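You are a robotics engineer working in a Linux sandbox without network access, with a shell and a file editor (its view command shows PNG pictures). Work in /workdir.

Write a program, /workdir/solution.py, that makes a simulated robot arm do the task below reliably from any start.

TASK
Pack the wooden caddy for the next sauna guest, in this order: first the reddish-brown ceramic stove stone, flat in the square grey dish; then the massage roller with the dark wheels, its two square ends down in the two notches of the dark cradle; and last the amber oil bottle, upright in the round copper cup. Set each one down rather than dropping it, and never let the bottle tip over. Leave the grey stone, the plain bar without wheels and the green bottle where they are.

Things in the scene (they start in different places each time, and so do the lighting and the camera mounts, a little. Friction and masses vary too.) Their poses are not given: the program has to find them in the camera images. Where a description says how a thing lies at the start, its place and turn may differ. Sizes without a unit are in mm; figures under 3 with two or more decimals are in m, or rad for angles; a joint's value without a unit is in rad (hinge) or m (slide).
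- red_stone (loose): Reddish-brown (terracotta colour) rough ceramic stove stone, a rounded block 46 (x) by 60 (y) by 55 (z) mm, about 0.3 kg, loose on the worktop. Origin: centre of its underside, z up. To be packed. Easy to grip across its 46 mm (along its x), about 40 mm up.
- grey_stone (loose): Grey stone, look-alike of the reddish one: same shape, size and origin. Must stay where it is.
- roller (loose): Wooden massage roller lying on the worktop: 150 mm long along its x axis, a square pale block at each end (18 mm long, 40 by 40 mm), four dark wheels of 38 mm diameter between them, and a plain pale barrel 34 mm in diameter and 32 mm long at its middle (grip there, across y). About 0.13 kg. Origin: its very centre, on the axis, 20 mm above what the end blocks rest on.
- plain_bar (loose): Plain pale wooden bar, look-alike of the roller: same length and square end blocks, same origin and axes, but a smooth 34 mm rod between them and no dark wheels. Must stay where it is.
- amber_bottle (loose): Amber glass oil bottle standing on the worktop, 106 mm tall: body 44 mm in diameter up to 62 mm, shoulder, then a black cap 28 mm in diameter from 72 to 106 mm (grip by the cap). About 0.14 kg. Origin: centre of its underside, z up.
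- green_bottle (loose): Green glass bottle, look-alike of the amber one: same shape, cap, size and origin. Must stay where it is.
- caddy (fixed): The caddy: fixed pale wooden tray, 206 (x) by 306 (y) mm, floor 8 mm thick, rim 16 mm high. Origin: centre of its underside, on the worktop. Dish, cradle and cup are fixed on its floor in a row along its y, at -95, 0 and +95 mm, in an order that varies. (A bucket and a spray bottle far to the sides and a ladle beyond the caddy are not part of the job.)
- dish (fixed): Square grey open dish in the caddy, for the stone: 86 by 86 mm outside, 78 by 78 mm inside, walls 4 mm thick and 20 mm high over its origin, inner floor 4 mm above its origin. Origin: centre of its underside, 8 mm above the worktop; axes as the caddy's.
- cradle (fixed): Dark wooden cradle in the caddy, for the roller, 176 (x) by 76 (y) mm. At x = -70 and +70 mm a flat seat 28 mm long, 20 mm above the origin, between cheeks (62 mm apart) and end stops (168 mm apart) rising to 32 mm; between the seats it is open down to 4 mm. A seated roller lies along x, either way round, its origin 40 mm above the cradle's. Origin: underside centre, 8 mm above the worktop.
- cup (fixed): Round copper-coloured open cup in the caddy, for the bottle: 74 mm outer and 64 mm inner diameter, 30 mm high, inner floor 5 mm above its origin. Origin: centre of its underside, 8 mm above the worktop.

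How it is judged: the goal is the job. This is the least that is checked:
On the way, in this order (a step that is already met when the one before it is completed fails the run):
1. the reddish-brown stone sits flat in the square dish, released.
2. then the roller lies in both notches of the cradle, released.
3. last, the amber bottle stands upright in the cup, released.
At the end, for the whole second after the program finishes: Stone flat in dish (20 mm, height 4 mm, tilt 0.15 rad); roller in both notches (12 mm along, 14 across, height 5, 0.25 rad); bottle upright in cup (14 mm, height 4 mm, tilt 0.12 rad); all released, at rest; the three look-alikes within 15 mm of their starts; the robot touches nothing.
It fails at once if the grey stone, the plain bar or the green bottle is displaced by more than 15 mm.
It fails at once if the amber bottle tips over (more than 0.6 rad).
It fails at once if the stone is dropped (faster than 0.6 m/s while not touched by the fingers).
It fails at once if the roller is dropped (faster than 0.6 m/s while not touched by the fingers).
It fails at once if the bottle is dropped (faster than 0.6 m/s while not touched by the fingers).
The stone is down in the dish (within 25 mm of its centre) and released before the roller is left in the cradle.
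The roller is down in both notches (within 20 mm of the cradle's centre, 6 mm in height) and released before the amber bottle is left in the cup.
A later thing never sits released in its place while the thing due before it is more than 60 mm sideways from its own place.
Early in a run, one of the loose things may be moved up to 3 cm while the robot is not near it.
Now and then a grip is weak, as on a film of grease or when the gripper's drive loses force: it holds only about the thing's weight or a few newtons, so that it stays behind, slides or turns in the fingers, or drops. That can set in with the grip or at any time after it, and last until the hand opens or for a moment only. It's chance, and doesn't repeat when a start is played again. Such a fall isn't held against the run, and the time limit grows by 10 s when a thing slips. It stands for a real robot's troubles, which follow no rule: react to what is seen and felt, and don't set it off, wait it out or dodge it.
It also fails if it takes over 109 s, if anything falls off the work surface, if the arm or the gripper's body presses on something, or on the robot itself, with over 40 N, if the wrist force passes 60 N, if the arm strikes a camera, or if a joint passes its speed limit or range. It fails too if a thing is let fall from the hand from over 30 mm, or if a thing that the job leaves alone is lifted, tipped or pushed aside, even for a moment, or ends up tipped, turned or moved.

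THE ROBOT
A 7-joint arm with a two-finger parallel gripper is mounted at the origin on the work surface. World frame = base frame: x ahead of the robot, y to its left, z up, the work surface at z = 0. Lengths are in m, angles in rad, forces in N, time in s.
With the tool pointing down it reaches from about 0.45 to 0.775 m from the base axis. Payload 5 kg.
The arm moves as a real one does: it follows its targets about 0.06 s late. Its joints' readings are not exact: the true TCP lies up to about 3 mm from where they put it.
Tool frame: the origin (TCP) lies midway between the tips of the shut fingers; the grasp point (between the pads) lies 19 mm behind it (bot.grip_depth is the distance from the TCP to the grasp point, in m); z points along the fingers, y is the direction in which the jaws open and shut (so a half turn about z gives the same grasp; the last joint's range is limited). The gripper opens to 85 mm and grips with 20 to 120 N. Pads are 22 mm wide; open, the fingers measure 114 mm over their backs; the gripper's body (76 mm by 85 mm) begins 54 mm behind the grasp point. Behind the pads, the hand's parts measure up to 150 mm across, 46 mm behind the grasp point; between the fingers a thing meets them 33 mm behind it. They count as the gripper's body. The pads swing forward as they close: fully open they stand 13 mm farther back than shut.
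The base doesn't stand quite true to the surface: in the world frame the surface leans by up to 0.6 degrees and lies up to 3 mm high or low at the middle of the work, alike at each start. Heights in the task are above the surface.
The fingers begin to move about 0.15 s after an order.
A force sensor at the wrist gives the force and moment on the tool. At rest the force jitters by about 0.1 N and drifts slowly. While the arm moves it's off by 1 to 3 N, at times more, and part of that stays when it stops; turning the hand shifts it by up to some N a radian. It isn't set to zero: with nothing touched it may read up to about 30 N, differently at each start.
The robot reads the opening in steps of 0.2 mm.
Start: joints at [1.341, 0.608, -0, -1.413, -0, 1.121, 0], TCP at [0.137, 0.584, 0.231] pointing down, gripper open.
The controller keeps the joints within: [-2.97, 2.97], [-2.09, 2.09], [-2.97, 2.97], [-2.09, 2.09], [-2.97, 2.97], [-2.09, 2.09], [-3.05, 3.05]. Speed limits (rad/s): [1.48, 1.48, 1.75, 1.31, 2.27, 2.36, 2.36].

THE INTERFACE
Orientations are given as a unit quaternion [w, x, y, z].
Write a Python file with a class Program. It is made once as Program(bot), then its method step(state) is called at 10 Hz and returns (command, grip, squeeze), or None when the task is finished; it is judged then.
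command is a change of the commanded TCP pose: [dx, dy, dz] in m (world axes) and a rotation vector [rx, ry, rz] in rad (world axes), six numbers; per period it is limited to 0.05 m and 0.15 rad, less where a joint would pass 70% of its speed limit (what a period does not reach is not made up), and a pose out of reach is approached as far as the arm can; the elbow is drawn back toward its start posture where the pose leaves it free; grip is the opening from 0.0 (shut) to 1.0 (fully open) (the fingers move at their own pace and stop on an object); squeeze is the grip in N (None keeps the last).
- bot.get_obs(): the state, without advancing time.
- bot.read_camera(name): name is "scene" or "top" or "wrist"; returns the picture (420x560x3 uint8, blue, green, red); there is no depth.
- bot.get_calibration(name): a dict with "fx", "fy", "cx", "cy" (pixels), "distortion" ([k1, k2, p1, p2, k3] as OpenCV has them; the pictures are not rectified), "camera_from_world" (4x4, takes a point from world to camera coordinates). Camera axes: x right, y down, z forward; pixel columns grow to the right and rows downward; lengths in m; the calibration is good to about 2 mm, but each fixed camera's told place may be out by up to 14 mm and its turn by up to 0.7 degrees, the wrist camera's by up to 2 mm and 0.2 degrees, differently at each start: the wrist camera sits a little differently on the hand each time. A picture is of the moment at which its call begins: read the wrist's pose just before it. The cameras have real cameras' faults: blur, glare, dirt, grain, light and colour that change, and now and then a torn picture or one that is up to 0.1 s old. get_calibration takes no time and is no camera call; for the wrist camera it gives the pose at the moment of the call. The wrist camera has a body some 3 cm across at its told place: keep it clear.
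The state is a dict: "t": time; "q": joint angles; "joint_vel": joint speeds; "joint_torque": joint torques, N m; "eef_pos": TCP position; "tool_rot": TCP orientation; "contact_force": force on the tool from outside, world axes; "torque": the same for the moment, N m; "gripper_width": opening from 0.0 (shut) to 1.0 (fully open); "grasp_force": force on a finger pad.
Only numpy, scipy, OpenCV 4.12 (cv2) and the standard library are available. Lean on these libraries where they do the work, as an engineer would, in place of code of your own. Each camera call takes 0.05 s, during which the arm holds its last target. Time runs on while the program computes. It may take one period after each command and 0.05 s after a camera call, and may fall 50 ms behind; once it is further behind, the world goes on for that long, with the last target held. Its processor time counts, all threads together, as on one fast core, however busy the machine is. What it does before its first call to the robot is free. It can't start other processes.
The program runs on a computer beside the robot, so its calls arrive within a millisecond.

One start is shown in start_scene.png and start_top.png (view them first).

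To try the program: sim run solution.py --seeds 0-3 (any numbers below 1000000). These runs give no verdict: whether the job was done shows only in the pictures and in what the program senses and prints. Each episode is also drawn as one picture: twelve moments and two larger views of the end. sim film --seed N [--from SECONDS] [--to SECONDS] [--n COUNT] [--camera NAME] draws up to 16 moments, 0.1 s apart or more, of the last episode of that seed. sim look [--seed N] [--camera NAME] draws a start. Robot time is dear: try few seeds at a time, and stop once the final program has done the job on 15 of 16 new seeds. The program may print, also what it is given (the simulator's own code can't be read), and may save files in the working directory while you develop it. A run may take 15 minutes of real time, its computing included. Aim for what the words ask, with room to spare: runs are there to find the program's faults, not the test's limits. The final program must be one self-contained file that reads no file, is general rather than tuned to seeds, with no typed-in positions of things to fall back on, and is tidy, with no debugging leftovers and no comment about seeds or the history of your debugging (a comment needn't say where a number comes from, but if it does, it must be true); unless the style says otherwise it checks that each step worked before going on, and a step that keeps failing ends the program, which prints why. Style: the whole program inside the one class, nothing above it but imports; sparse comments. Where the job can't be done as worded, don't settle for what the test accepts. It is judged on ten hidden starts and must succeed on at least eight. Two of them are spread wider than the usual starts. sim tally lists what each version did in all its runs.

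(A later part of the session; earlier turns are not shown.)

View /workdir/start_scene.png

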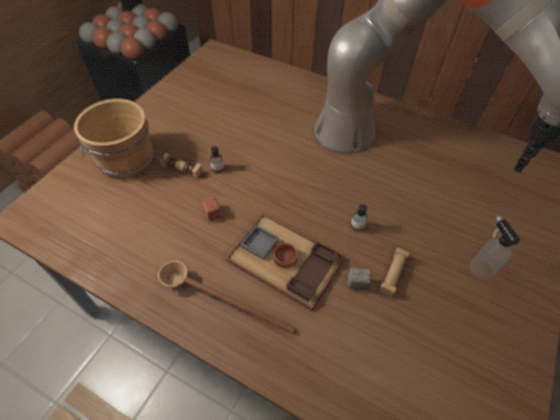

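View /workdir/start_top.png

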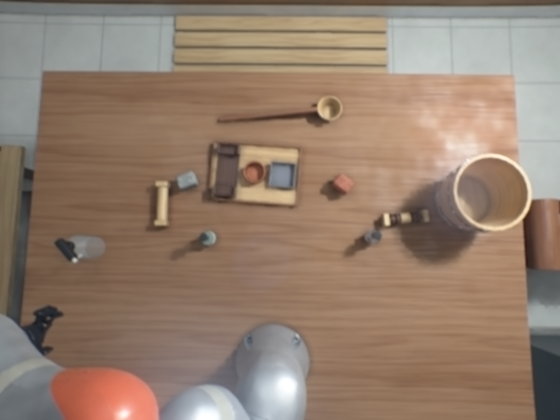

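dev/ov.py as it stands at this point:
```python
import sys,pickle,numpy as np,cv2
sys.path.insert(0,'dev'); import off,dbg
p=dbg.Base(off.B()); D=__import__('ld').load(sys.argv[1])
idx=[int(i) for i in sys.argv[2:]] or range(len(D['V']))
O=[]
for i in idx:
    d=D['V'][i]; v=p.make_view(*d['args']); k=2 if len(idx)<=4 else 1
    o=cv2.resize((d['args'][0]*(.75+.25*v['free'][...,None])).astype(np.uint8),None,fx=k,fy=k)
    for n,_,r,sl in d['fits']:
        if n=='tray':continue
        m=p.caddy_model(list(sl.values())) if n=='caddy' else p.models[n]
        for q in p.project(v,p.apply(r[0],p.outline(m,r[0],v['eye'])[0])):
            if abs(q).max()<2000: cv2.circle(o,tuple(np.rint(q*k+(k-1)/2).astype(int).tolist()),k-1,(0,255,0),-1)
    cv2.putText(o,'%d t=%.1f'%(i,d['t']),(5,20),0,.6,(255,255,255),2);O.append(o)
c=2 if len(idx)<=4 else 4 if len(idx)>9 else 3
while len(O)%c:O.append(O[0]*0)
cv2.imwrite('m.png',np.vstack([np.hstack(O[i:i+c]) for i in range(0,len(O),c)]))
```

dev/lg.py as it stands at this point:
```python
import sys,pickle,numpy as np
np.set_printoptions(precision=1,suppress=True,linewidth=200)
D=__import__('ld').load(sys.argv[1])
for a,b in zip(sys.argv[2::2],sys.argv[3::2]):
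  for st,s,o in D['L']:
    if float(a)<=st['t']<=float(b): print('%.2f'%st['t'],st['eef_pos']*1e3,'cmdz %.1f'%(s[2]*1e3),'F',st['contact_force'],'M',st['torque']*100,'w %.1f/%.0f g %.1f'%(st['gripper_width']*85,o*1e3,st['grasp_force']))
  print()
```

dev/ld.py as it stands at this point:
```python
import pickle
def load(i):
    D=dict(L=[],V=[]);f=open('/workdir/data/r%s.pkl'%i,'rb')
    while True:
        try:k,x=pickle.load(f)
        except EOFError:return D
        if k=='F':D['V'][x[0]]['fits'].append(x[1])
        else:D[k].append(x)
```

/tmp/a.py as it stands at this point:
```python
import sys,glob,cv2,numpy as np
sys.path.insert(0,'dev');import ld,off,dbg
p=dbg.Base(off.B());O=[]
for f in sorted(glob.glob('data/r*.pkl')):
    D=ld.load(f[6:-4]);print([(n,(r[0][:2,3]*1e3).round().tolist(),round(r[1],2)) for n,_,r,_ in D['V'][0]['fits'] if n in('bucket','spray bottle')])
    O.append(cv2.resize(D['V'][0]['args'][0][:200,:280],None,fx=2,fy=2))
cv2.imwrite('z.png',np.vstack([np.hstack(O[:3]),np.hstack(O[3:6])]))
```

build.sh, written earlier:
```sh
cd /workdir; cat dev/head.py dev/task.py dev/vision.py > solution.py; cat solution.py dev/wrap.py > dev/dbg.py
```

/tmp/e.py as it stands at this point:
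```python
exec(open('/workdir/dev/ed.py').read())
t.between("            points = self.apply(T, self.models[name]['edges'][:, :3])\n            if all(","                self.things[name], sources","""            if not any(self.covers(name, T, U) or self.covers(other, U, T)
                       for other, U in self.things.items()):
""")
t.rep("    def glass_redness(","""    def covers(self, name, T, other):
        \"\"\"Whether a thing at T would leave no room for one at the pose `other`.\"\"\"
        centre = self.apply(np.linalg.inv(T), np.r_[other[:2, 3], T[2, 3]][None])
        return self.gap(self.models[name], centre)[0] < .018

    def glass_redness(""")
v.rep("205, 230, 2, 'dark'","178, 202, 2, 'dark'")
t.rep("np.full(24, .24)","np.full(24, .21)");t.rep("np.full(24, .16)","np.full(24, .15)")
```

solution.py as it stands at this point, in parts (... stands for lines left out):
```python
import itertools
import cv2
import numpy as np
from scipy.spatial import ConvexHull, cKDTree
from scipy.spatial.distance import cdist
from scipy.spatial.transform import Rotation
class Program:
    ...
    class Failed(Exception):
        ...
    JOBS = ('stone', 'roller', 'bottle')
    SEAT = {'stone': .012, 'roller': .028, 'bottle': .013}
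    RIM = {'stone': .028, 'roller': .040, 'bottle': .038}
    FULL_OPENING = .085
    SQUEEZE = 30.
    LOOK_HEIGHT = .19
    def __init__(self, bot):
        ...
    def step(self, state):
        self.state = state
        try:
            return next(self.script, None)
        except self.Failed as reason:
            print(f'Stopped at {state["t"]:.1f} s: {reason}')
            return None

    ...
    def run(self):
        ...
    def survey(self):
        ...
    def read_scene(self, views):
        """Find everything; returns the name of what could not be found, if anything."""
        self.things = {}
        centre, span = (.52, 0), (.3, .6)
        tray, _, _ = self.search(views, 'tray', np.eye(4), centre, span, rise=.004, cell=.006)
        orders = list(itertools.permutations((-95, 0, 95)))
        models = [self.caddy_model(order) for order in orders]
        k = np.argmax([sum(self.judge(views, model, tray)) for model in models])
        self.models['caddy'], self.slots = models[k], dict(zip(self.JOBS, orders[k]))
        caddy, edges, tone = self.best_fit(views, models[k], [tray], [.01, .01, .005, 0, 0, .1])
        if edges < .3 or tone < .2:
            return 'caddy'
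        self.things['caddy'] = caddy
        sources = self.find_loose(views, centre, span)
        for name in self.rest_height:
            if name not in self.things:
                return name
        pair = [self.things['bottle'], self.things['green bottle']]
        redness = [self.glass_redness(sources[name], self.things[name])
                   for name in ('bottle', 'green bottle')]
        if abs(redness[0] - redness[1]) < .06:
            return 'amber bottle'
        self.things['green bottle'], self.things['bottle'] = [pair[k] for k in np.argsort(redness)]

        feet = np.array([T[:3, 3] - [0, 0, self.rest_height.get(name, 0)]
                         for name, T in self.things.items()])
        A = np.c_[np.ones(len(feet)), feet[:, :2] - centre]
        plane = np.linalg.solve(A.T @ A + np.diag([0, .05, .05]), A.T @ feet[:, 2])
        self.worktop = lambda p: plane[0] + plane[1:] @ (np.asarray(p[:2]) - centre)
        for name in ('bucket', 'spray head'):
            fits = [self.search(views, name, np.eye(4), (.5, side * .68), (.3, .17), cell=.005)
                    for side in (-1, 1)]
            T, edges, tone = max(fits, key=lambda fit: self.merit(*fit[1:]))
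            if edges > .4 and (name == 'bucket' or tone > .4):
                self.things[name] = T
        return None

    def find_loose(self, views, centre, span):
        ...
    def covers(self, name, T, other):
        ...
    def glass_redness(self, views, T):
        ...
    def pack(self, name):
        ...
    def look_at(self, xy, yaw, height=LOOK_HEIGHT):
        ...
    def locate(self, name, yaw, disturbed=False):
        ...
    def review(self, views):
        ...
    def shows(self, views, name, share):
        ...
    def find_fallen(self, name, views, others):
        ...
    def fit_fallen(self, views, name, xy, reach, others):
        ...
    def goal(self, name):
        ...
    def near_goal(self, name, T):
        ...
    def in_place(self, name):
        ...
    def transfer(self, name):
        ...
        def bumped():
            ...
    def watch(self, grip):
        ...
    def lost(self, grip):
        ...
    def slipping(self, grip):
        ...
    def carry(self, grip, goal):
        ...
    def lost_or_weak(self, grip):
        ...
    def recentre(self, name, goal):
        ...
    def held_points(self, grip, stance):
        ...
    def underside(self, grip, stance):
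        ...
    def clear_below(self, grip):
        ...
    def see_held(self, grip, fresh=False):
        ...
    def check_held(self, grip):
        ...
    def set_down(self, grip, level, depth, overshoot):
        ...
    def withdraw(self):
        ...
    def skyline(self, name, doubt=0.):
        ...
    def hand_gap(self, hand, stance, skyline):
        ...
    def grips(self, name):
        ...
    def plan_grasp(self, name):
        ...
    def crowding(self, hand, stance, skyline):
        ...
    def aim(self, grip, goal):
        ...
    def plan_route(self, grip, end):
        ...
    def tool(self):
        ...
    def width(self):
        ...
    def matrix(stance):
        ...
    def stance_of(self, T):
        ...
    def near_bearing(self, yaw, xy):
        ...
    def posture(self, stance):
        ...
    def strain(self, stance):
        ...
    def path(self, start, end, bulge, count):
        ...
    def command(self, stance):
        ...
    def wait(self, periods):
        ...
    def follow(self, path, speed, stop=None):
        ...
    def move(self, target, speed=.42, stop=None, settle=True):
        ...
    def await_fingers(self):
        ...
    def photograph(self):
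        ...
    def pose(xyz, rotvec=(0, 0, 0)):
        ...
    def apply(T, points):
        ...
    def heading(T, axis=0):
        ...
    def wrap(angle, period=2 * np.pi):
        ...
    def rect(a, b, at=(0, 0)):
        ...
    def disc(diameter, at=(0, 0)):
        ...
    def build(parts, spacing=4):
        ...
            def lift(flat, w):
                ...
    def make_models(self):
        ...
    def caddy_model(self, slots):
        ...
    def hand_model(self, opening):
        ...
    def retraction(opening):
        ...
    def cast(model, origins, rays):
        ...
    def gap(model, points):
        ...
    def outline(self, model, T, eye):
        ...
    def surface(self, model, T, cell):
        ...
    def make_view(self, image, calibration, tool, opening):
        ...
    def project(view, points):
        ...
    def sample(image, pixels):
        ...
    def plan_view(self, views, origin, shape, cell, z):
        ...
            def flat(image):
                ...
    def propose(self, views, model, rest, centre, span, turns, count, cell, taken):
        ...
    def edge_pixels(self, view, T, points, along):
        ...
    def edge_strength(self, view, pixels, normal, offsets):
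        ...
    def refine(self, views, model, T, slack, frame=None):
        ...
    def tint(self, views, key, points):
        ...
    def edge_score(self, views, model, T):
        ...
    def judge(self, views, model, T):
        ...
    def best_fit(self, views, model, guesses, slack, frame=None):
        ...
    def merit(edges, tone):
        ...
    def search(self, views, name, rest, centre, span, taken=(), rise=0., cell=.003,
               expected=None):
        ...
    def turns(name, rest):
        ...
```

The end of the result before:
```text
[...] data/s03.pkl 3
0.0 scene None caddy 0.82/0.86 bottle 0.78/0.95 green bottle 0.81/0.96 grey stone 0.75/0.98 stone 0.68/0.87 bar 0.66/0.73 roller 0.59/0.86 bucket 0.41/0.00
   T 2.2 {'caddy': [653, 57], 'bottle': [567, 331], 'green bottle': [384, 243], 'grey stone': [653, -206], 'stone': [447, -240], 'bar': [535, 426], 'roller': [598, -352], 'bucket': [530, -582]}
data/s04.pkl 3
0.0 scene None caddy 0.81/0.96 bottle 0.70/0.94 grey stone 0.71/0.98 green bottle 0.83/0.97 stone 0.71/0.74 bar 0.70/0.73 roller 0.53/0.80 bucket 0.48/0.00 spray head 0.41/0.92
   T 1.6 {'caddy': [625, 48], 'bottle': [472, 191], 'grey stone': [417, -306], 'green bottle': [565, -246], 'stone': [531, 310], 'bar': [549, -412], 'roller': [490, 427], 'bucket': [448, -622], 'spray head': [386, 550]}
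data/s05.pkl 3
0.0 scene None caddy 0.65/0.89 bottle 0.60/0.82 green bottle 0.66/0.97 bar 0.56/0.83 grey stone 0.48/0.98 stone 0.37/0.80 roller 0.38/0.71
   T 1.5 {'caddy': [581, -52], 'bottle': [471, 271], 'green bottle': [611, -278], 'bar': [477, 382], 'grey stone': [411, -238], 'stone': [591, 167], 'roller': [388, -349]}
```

```bash
cd /workdir; cat > /tmp/e.py <<'E'
exec(open('/workdir/dev/ed.py').read())
t.between("        for name in ('bucket', 'spray head'):","        return None\n","""        for name in ('bucket', 'spray head'):
            fits = [self.search(views, name, np.eye(4), (.5, side * .68), (.3, .17),
                                set(self.things) & {'bucket'}, cell=.005) for side in (-1, 1)]
            T, edges, tone = max(fits, key=lambda fit: self.merit(*fit[1:]))
            if edges > .45 and (name == 'bucket' or tone > .5):
                self.things[name] = T
""")
E
python3 /tmp/e.py; cat > dev/drop.py <<'E'

Dbg = Program
class Program(Dbg):
    dropped=(); flag=False
    def watch(s,grip):
        f=super().watch(grip); n=grip['name']
        lim=.045+(int(s.id)%7)*.012
        def g():
            if n not in s.dropped and np.linalg.norm(s.stance[:2]-s.goal(n)[:2,3])<lim+.03:
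                s.dropped+=(n,); s.flag=True; s.opening=grip['width']+.012; s.note('DROP',n)
            return f()
        return g
    def lost(s,grip):
        return super().lost(grip) or s.width()>grip['width']+.004
E
echo 'cat dev/dbg.py dev/drop.py > dev/dbg_drop.py' >> dev/build.sh; sh dev/build.sh; sim run dev/dbg_drop.py --seeds 3,4 2>&1 | tee run.log
```

```text
seed 3: ran (79.18 s, 3.77 s of it while the program computed)
  peaks (forces smoothed over 0.04 s; joint_speed as a share of its limit): {'wrist_N': 39.38, 'joint_speed': 0.55}
  printed:
    id 220395532
    7.8 scene None caddy 0.84/0.87 bottle 0.75/0.93 grey stone 0.76/0.98 green bottle 0.85/0.96 stone 0.57/0.80 roller 0.59/0.85 bar 0.67/0.67 bucket 0.82/0.00 spray head 0.58/0.88
    7.8 plane [-2.1 -0.7  0.7] red -0.11 -0.30
    11.6 locate stone views 1 [ 444.4 -239.8   25.8] up 1.00 moved [-0.2 -1.2  0.8] stone 0.73/0.82 stone 0.73/0.82 roller 0.70/0.85
    11.6 plan stone cost 0.5 gap 1000 w 46 open 70 yaw 0.57 pitch 0.00
    15.5   hand slide 0.6 turn 0.00 e 0.83 w 45.5 F 31
    15.5   route [ 8  8  8  8  9 25 31 40 43 43 44] 0.13s
    16.9 DROP stone
    17.5 s: the stone fell from the hand
    19.9 locate stone views 2 [657.4 -44.9  45.1] up 1.00 moved [ 16.4   4.3 -26.3] stone 0.72/0.85 stone 0.72/0.85 stone 0.72/0.85 bottle 0.74/0.83 grey s 0.78/0.95 roller 0.72/0.90 caddy 0.83/0.64
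    19.9   NOT placed [ 2.6 -6.5  6.7] 0.32
    19.9 plan stone cost 0.7 gap 19 w 46 open 71 yaw 0.34 pitch 0.00
    24.0   hand slide 0.0 turn 0.00 e 0.54 w 45.7 F 31
    24.0   route [43 43 43 43 43 43 43 43 44 44 44] 0.03s
    25.0   hand slide 5.0 turn 0.21 e 0.54 w 45.7 F 31
    25.0   route [43 43 43 43 43 43 44 44 44 44 44] 0.03s
    26.0   hand slide 5.3 turn 0.57 e 0.54 w 45.7 F 31
    26.0   route [43 43 43 43 43 43 43 43 43 44 44] 0.02s
    27.5   hand slide 0.6 turn 0.00 e 0.54 w 45.7 F 31
    31.4   down -1.8
    31.7 s: the stone slipped as it was set down
    34.7 locate stone views 2 [657.9 -37.6  38.5] up 1.00 moved [ 3.3  0.9 -1.4] stone 0.76/0.86 stone 0.76/0.87 stone 0.76/0.87 stone 0.80/0.89 bar 0.66/0.10 bottle 0.75/0.95 grey s 0.78/0.95 roller 0.72/0.90 caddy 0.87/0.63
    34.7   PLACED [ 3.5  0.7 -0. ] -0.02
    36.8 locate roller views 1 [ 595.6 -350.6   17.6] up 1.00 moved [-1.3  1.7 -0.7] roller 0.57/0.88 roller 0.57/0.88 grey s 0.74/1.00
    36.8 plan roller cost 0.7 gap 73 w 34 open 58 yaw 0.97 pitch 0.00
    40.8   hand slide 0.1 turn 0.00 e 0.67 w 32.9 F 30
    40.8   route [52 70 70 70 75 82 82 82 82 82 80] 0.26s
    42.9 DROP roller
    43.5 s: the roller fell from the hand
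    45.8 locate roller views 2 [647.5  69.7  54.9] up 1.00 moved [ -2.4  30.9 -47.3] roller 0.62/0.78 roller 0.62/0.78 roller 0.62/0.78 bar 0.68/0.66 bottle 0.76/0.94 grey s 0.76/0.94 stone 0.83/0.90 caddy 0.82/0.48
    45.8   NOT placed [-5.2 13.8  7.4] 0.01
    45.8 plan roller cost 3.1 gap 9 w 34 open 58 yaw 0.03 pitch 0.00
    50.0   hand slide 0.1 turn 0.00 e 0.65 w 32.9 F 30
    50.0   route [55 55 55 55 55 55 55 55 55 56 57] 0.04s
    50.6   hand slide 0.2 turn 0.01 e 0.65 w 32.9 F 30
    52.1   down 4.8
    54.2 locate roller views 1 [653.2  61.   47.4] up 1.00 moved [ 0.1  4.9 -5.1] roller 0.66/0.80 roller 0.66/0.80 bar 0.68/0.16 bottle 0.73/0.96 grey s 0.74/0.94 stone 0.81/0.87 caddy 0.86/0.49
    54.2   PLACED [ 0.2  4.6 -0. ] 0.00
    55.6 locate bottle views 1 [567.9 330.3  40.8] up 1.00 moved [ 1.3 -0.4 -0.4] bottle 0.85/0.99 bottle 0.85/0.99 bar 0.72/0.77 roller 0.73/0.86
    55.6 plan bottle cost 0.2 gap 1000 w 28 open 52 yaw 0.00 pitch 0.00
    59.0   hand slide 0.0 turn 0.00 e 0.73 w 27.0 F 31
    59.0   route [10 10 10 11 22 35 49 53 53 53 55] 0.07s
    60.0 DROP bottle
    60.6 s: the bottle fell from the hand
    62.6 locate bottle views 2 [657.4 142.7  54.7] up 0.35 moved [ 11.4 -25.1 -39.2] bottle 0.68/0.50 bottle 0.68/0.50 bottle 0.68/0.50 bar 0.82/0.79 roller 0.64/0.84 stone 0.78/0.91
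    62.6   NOT placed [ 6.1 -8.7  1.9] 0.12
    62.6 plan bottle cost 8.3 gap 21 w 44 open 68 yaw -1.07 pitch -0.25
    68.4   hand slide 0.2 turn 0.05 e 0.60 w 42.3 F 31
    68.4   route [52 52 52 52 52 52 52 53 54 55 55] 0.06s
    71.3   hand slide 1.2 turn 0.04 e 0.60 w 42.3 F 31
    74.0   down 1.6
    77.7 locate bottle views 1 [653.6 148.   52.9] up 1.00 moved [ 2.4 -3.2 -1.6] bottle 0.88/1.00 bottle 0.88/1.00 roller 0.69/0.82 caddy 0.83/0.19
    77.7   PLACED [ 2.1 -2.8  0. ] 0.52
    Stone, roller and amber bottle are packed.
seed 4: ran (68.68 s, 5.17 s of it while the program computed)
  peaks (forces smoothed over 0.04 s; joint_speed as a share of its limit): {'wrist_N': 23.97, 'joint_speed': 0.57}
  printed:
    id 220395483
    7.8 scene None caddy 0.80/0.90 bottle 0.74/0.85 grey stone 0.70/0.99 green bottle 0.82/0.96 stone 0.55/0.72 bar 0.66/0.66 roller 0.56/0.77 bucket 0.77/0.00 spray head 0.68/0.89
    7.8 plane [-4.3 -3.3 -2.3] red -0.08 -0.35
    13.0 locate stone views 1 [ 500.5 -141.7   23.6] up 1.00 moved [ 0.1 -2.  -0.6] stone 0.77/0.81 stone 0.78/0.81 bottle 0.85/0.97
    13.0 plan stone cost 0.8 gap 44 w 46 open 70 yaw -1.71 pitch 0.00
    16.9   hand slide 0.4 turn 0.01 e 0.78 w 45.5 F 31
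    16.9   route [10 27 31 35 38 51 51 51 51 51 51] 0.14s
    18.5 DROP stone
    19.1 s: the stone fell from the hand
    21.7 locate stone views 2 [569.5 187.5  40.4] up 0.96 moved [  3.5  17.5 -39. ] stone 0.79/0.96 stone 0.78/0.96 stone 0.78/0.95 bottle 0.73/0.85 grey s 0.69/0.99 caddy 0.80/0.32
    21.7   NOT placed [-5.9 -2.   3.4] 0.59
    21.7 plan stone cost 2.6 gap 16 w 46 open 72 yaw -1.05 pitch 0.00
    26.9   hand slide 0.2 turn 0.00 e 0.79 w 46.9 F 30
    26.9   route [41 41 41 41 41 41 41 41 42 43 43] 0.03s
    28.5   hand slide 0.1 turn 0.00 e 0.79 w 46.9 F 30
    32.0   down -3.2
    34.5 locate stone views 1 [566.1 187.   37. ] up 1.00 moved [2.4 1.1 3.2] stone 0.78/0.94 stone 0.75/0.91 bar 0.74/0.89 bottle 0.78/0.88 grey s 0.77/1.00 caddy 0.85/0.50
    34.5   PLACED [-1.8 -0.7 -0. ] -0.03
    36.6 locate roller views 1 [ 437.4 -312.7   15.2] up 1.00 moved [-0.6  2.   0.6] roller 0.61/0.77 roller 0.61/0.77 bottle 0.90/0.99
    36.6 plan roller cost 0.6 gap 20 w 34 open 58 yaw 0.73 pitch 0.00
    40.7   hand slide 0.1 turn 0.00 e 0.63 w 32.9 F 30
    40.7   route [ 5  5  5  5  5  6 22 44 53 53 54] 0.15s
    42.2 DROP roller
    42.8 s: the roller fell from the hand
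    45.3 locate roller views 2 [543.1 -14.5  53.1] up 1.00 moved [  0.8   5.3 -21. ] roller 0.63/0.78 roller 0.63/0.76 roller 0.63/0.76 bar 0.64/0.57 bottle 0.79/0.92 bottle 0.83/0.95 stone 0.77/0.93 caddy 0.76/0.50
    45.3   NOT placed [ 4.8 12.7  8.3] 0.03
    45.3 plan roller cost 0.1 gap 27 w 34 open 58 yaw -0.04 pitch 0.00
    50.1   hand slide 0.2 turn 0.01 e 0.65 w 32.9 F 30
    50.1   route [53 53 53 53 53 53 53 53 53 54 54] 0.03s
    50.7   hand slide 0.2 turn 0.01 e 0.65 w 32.9 F 30
    52.0   down 8.1
    52.0   hand slide 0.2 turn 0.00 e 0.65 w 32.9 F 31
    52.9   route [62 62 62 62 62 62 62 62 62 62 62] 0.04s
    53.5   hand slide 0.2 turn 0.01 e 0.65 w 32.9 F 30
    54.8   down 8.1
    54.8   hand slide 0.2 turn 0.01 e 0.65 w 32.9 F 31
    55.8   route [62 62 62 62 62 62 62 62 62 62 62] 0.04s
    56.3   hand slide 0.2 turn 0.01 e 0.65 w 32.9 F 30
    57.6   down 8.1
    57.6   hand slide 0.3 turn 0.01 e 0.65 w 32.9 F 31
    58.6   route [62 62 62 62 62 62 62 62 62 62 62] 0.05s
    59.1   hand slide 0.2 turn 0.01 e 0.65 w 32.9 F 30
    60.5   down 8.1
    60.5   hand slide 0.3 turn 0.01 e 0.65 w 32.9 F 31
    61.4   route [62 62 62 62 62 62 62 62 62 62 62] 0.03s
    61.9   hand slide 0.2 turn 0.01 e 0.65 w 32.9 F 30
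    63.3   down 8.1
    63.3   hand slide 0.3 turn 0.01 e 0.65 w 32.9 F 31
    64.2   route [62 62 62 62 62 62 62 62 62 62 62] 0.04s
    64.8   hand slide 0.1 turn 0.01 e 0.65 w 32.9 F 30
    66.2   down 8.1
    66.2   hand slide 0.3 turn 0.01 e 0.65 w 32.9 F 31
    Stopped at 67.2 s: the roller could not be set down in its place
seed 3 drawn, picture: /workdir/pics/film_21_3.png
seed 4 drawn, picture: /workdir/pics/film_21_4.png
2 run
```

```bash
cd /workdir; python3 dev/ov.py 220395532 10 11 12 13 14 15 16 29 30 31 32 33; cp m.png m2.png; python3 dev/ov.py 220395483 9 10 11 12 14 18 19 20 21 22 23 24;python3 dev/lg.py 220395532 22.8 24.2 51.3 52.4
```

View /workdir/m2.png

View /workdir/m.png

```text
22.88 [657.9 -44.7  36.4] cmdz 36.3 F [ 4.4 -0.3  0.1] M [-0.6 -6.  -1.9] w 64.9/0 g 0.0
22.98 [657.9 -44.8  36.3] cmdz 36.3 F [ 4.3 -0.2  0.4] M [-0.1 -5.5 -1.3] w 50.3/0 g 0.0
23.07 [658.  -44.7  36.5] cmdz 36.3 F [ 4.2 -0.1  3.3] M [ 0.3 -1.2 -3.3] w 45.7/0 g 30.4
23.18 [658.  -44.7  36.5] cmdz 36.3 F [ 4.1 -0.4  3.3] M [ 0.3 -2.3 -1.2] w 45.7/0 g 30.4
23.43 [657.8 -44.7  37.1] cmdz 38.0 F [ 4.5 -0.3 -3.1] M [ 0.6 -6.8  1. ] w 45.7/0 g 30.8
23.52 [657.7 -44.7  39.6] cmdz 41.3 F [ 4.4  0.1 -2.9] M [-0.3 -7.1  0.2] w 45.7/0 g 30.8
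23.62 [657.8 -44.7  43. ] cmdz 44.7 F [ 5.   0.  -2.7] M [ 2.  -9.1  0.8] w 45.7/0 g 30.8
23.73 [657.8 -44.7  45.5] cmdz 46.3 F [ 4.4  0.1 -2.4] M [ 0.9 -7.7 -0.5] w 45.7/0 g 30.8
23.82 [657.8 -44.7  46.3] cmdz 46.3 F [ 4.1 -0.  -2.2] M [-0.4 -7.2 -1.3] w 45.7/0 g 30.8
23.93 [657.8 -44.7  46.2] cmdz 46.3 F [ 3.9  0.2 -2.3] M [ 0.3 -7.3 -0.1] w 45.7/0 g 30.8
24.02 [657.8 -44.7  46.2] cmdz 46.3 F [ 4.1  0.1 -2.3] M [ 1.6 -7.4  1.3] w 45.7/0 g 30.8

51.39 [652.7  56.   50.6] cmdz 49.5 F [ 4.1 -0.3 -1.2] M [-0.8 -7.9 -0.1] w 32.9/0 g 29.9
51.49 [652.7  56.   48.1] cmdz 47.0 F [ 4.3 -0.4 -1.3] M [-0.4 -8.6  0.6] w 32.9/0 g 29.9
51.59 [652.7  56.   45.6] cmdz 44.5 F [ 4.4  0.3 -1. ] M [-0.1 -8.9  0.6] w 32.9/0 g 29.9
51.69 [652.7  56.   43.1] cmdz 42.0 F [ 4.2 -0.4 -1. ] M [-1.4 -8.1 -0.1] w 32.9/0 g 29.9
51.79 [652.7  56.   40.6] cmdz 39.5 F [ 4.5 -0.2 -0.7] M [ 0.8 -8.   0.2] w 32.9/0 g 29.8
51.89 [652.8  56.1  38.6] cmdz 37.8 F [4.3 0.3 1.6] M [13.8 -8.   0.2] w 33.3/0 g 13.2
51.99 [652.9  56.1  37.4] cmdz 35.8 F [-6.4  1.3 38.9] M [-10.9 220.8  -0.9] w 32.9/0 g 33.7
52.09 [652.9  56.1  37.6] cmdz 37.4 F [-2.7  0.1 19.7] M [-15.7 139.   -0.2] w 32.9/0 g 31.8
52.19 [652.9  56.1  37.8] cmdz 37.4 F [ 0.7  0.3 13.1] M [-5.3 70.3 -0.9] w 32.9/50 g 31.2
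52.29 [652.9  56.   37.6] cmdz 37.4 F [4.5 0.1 0.3] M [-1.1 -7.2  0.1] w 38.7/50 g 0.0
52.39 [652.7  56.   37.4] cmdz 37.4 F [4.2 0.  0.1] M [ 0.3 -7.1  0.7] w 49.8/50 g 0.0
```

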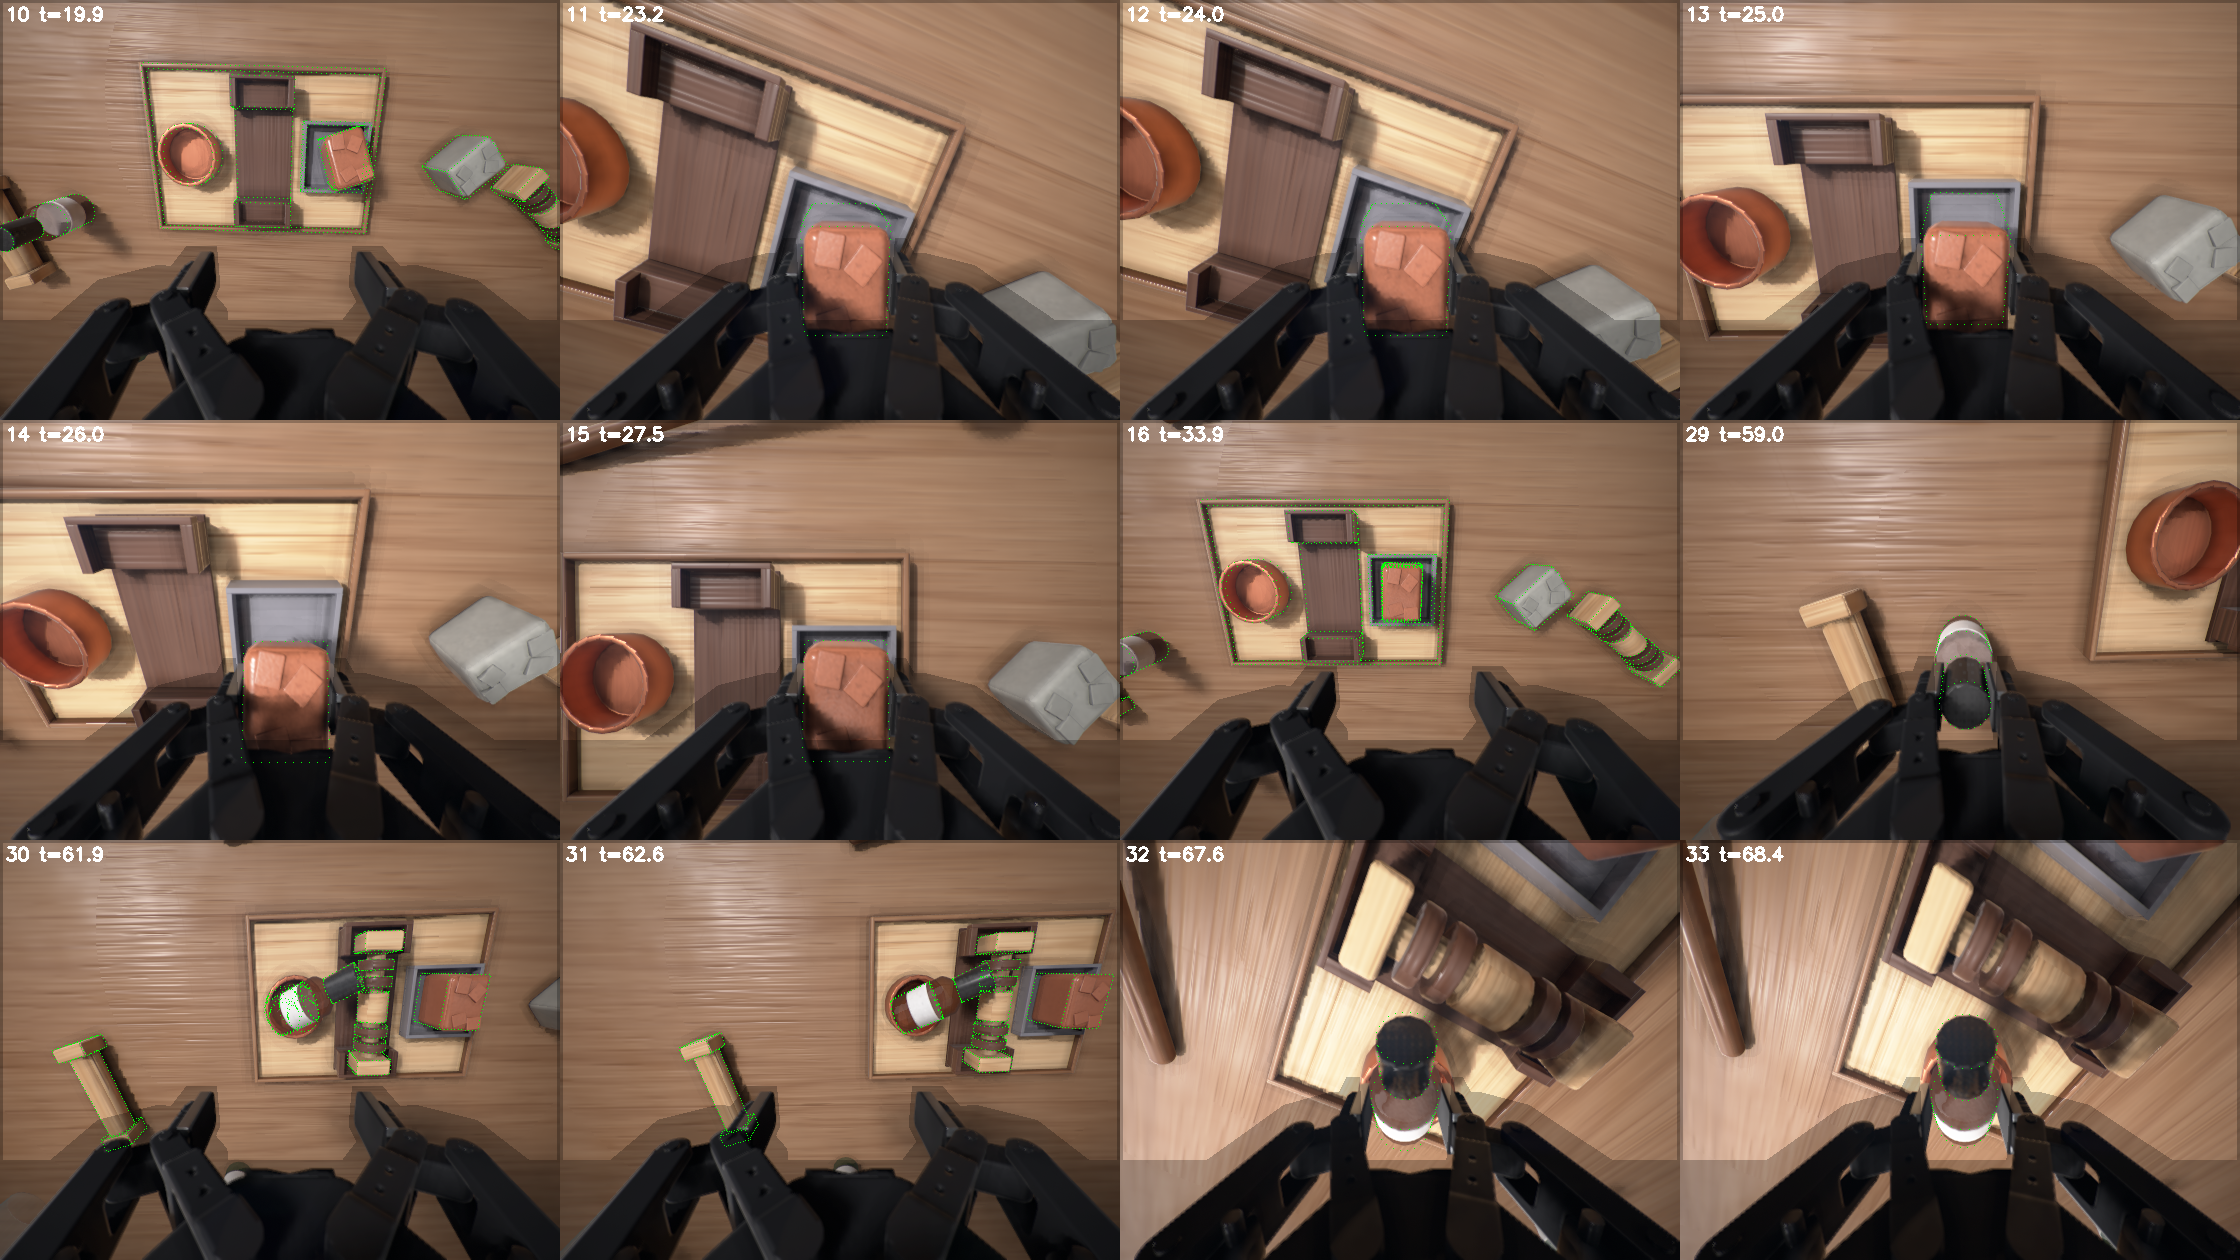

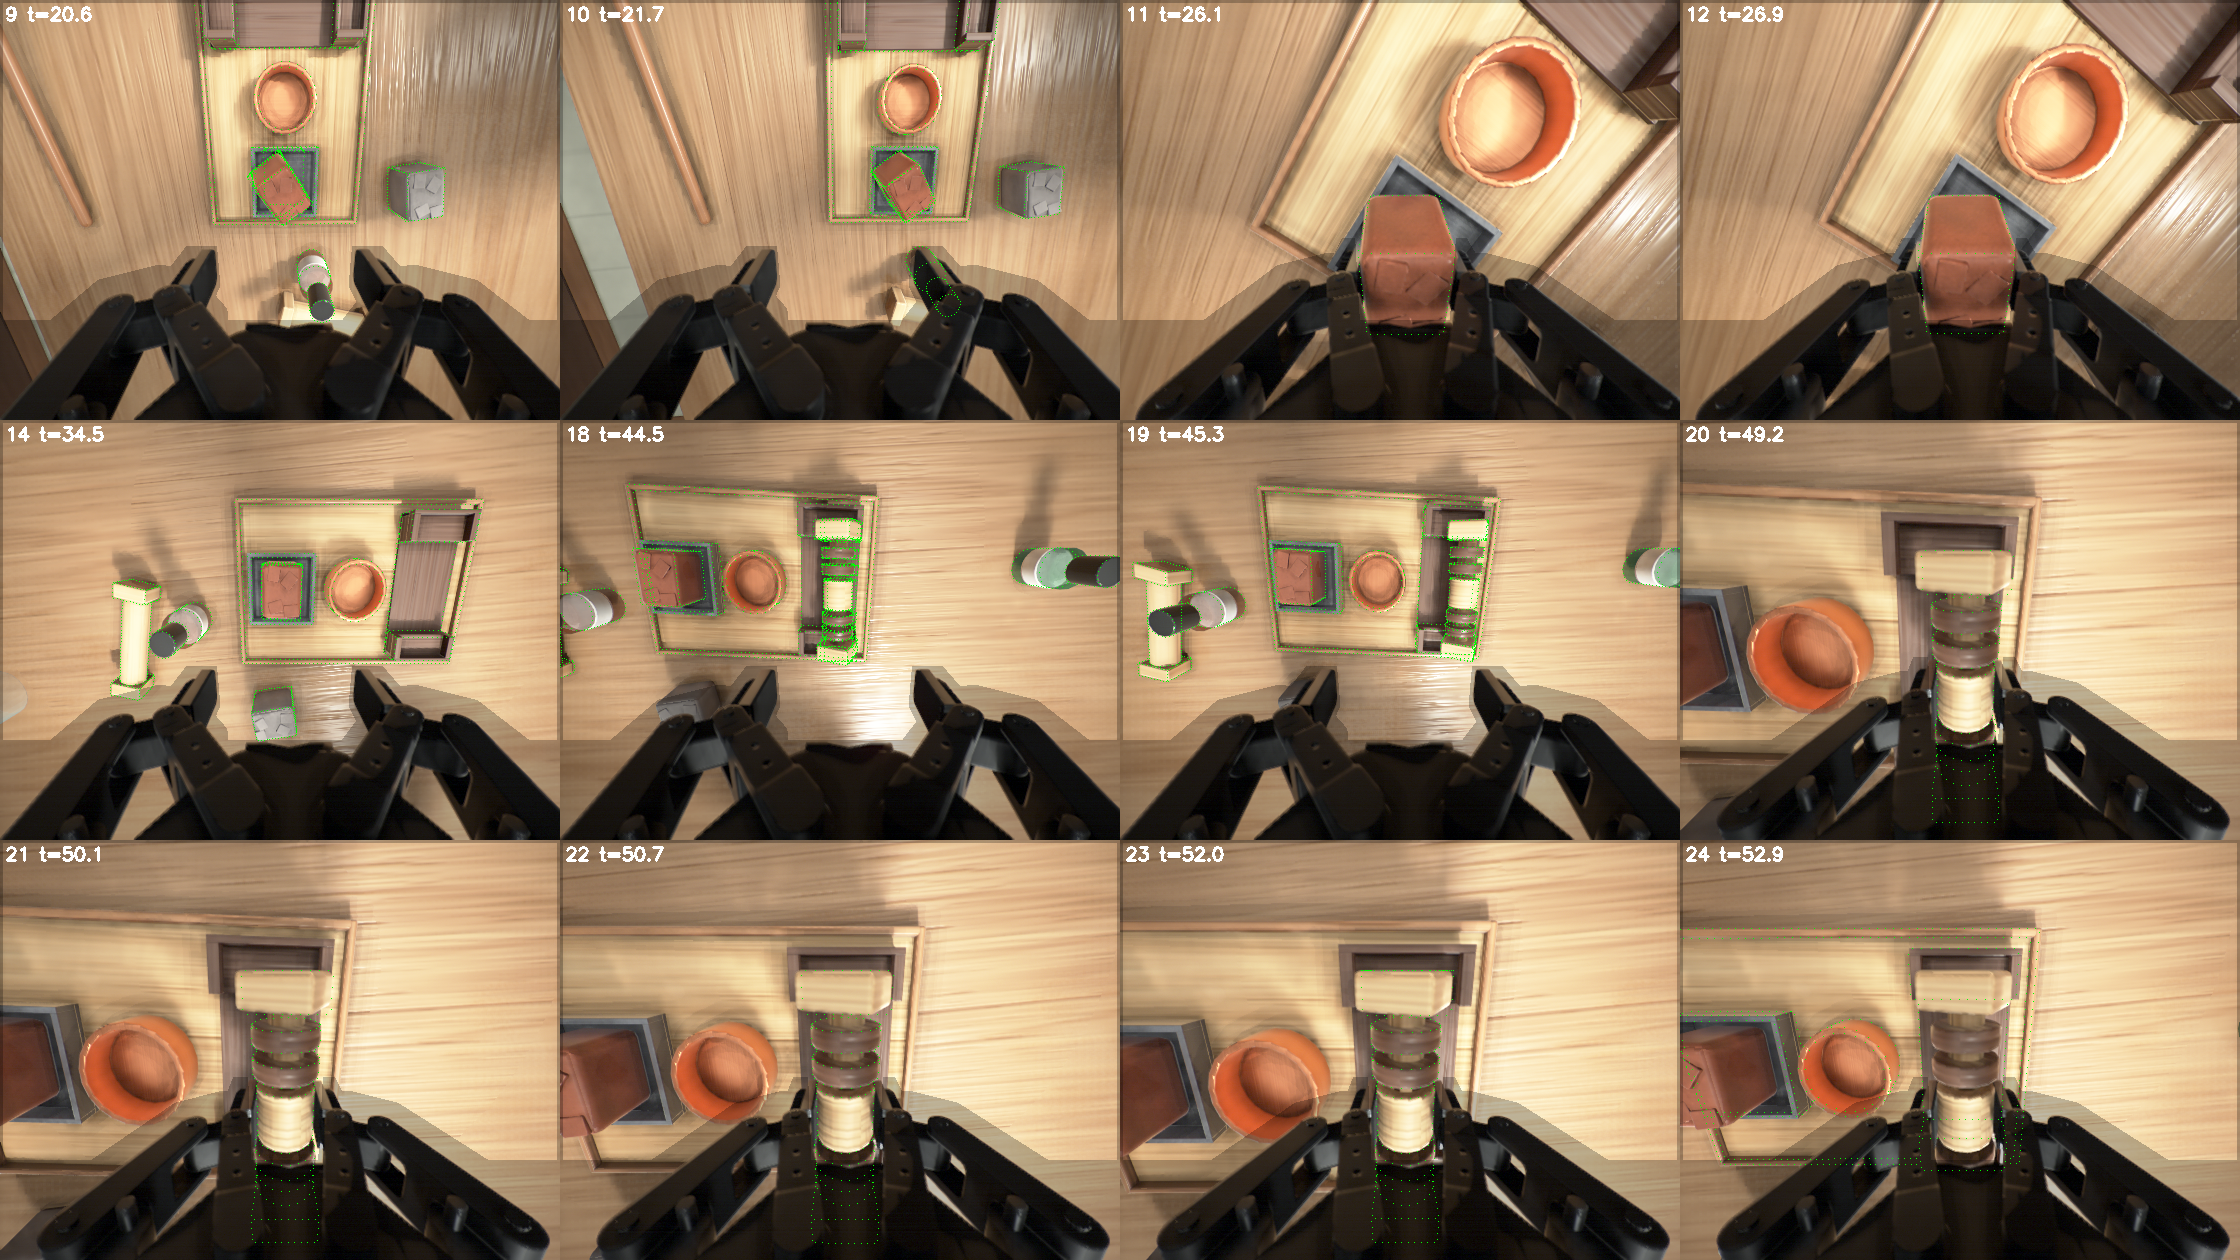

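```bash
cd /workdir; cat > /tmp/a.py <<'E'
import sys,glob,cv2,numpy as np
sys.path.insert(0,'dev');import ld,off,dbg
p=dbg.Base(off.B())
half=np.array([.0225,.029,.027])
for f in sorted(glob.glob('data/r*.pkl')):
    D=ld.load(f[6:-4]);top=[];side=[]
    for d in D['V']:
        if not .15<d['args'][2][2,3]<.3: continue
        for n,_,r,_ in d['fits'][-12:]:
            if n=='stone' and r[1]>.55 and r[0][2,2]>.999:
                v=p.make_view(*d['args']);T=r[0];e=p.apply(np.linalg.inv(T),v['eye']);e/=np.linalg.norm(e)
                for ax in range(3):
                    if abs(e[ax])>.4:
                        g=np.mgrid[-.7:.7:12j,-.7:.7:12j].reshape(2,-1).T
                        P=np.insert(g,ax,np.sign(e[ax]),axis=1)*half
                        px=p.project(v,p.apply(T,P));
                        if p.sample(v['free'],px).mean()<.9: continue
                        J=p.sample(v['tensor'],px)[:,0];(top if ax==2 else side).append((round(float(np.sqrt(J[:,0]+J[:,1]).mean()),1),round(float(abs(e[ax])),1)))
                break
    print(f,'top',top,'\n   side',side)
E
python3 /tmp/a.py
```

```text
data/r219723842.pkl top [(2.0, 1.0), (1.8, 1.0), (2.2, 0.9), (0.5, 0.9), (0.5, 0.9), (2.6, 0.8)] 
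   side [(1.4, 0.4), (1.5, 0.4), (1.4, 0.5)]
data/r219723844.pkl top [(1.1, 1.0), (0.9, 1.0)] 
   side []
data/r219724006.pkl top [(0.8, 1.0), (0.8, 1.0), (1.1, 0.9), (0.7, 0.9)] 
   side []
data/r219724121.pkl top [(1.2, 1.0), (1.3, 1.0), (1.0, 1.0), (1.1, 0.9), (0.9, 0.9)] 
   side []
data/r219784035.pkl top [(0.9, 1.0), (0.9, 1.0), (0.9, 1.0), (1.0, 0.9), (1.7, 0.9)] 
   side []
data/r219806660.pkl top [(1.4, 1.0), (1.5, 1.0), (1.5, 0.9), (0.9, 0.9)] 
   side []
data/r220155745.pkl top [(1.6, 1.0), (2.9, 1.0)] 
   side []
data/r220155854.pkl top [(0.8, 1.0), (0.7, 1.0), (0.8, 0.9), (1.2, 0.8)] 
   side [(0.6, 0.5)]
data/r220156113.pkl top [(0.6, 1.0), (0.6, 1.0), (0.7, 0.9), (0.8, 0.9)] 
   side []
data/r220156116.pkl top [(1.1, 1.0), (0.9, 1.0), (0.8, 0.9), (1.0, 0.8)] 
   side [(3.9, 0.6)]
data/r220395483.pkl top [(1.0, 1.0), (0.7, 1.0), (0.6, 1.0), (0.8, 0.8), (0.7, 0.9)] 
   side [(2.2, 0.6)]
data/r220395532.pkl top [(0.9, 1.0), (1.7, 1.0), (1.3, 1.0), (0.9, 1.0), (0.6, 1.0), (0.6, 1.0), (0.8, 0.9), (0.6, 0.9), (0.9, 0.8), (1.0, 0.7)] 
   side [(2.6, 0.5), (3.3, 0.6), (2.5, 0.7)]
```

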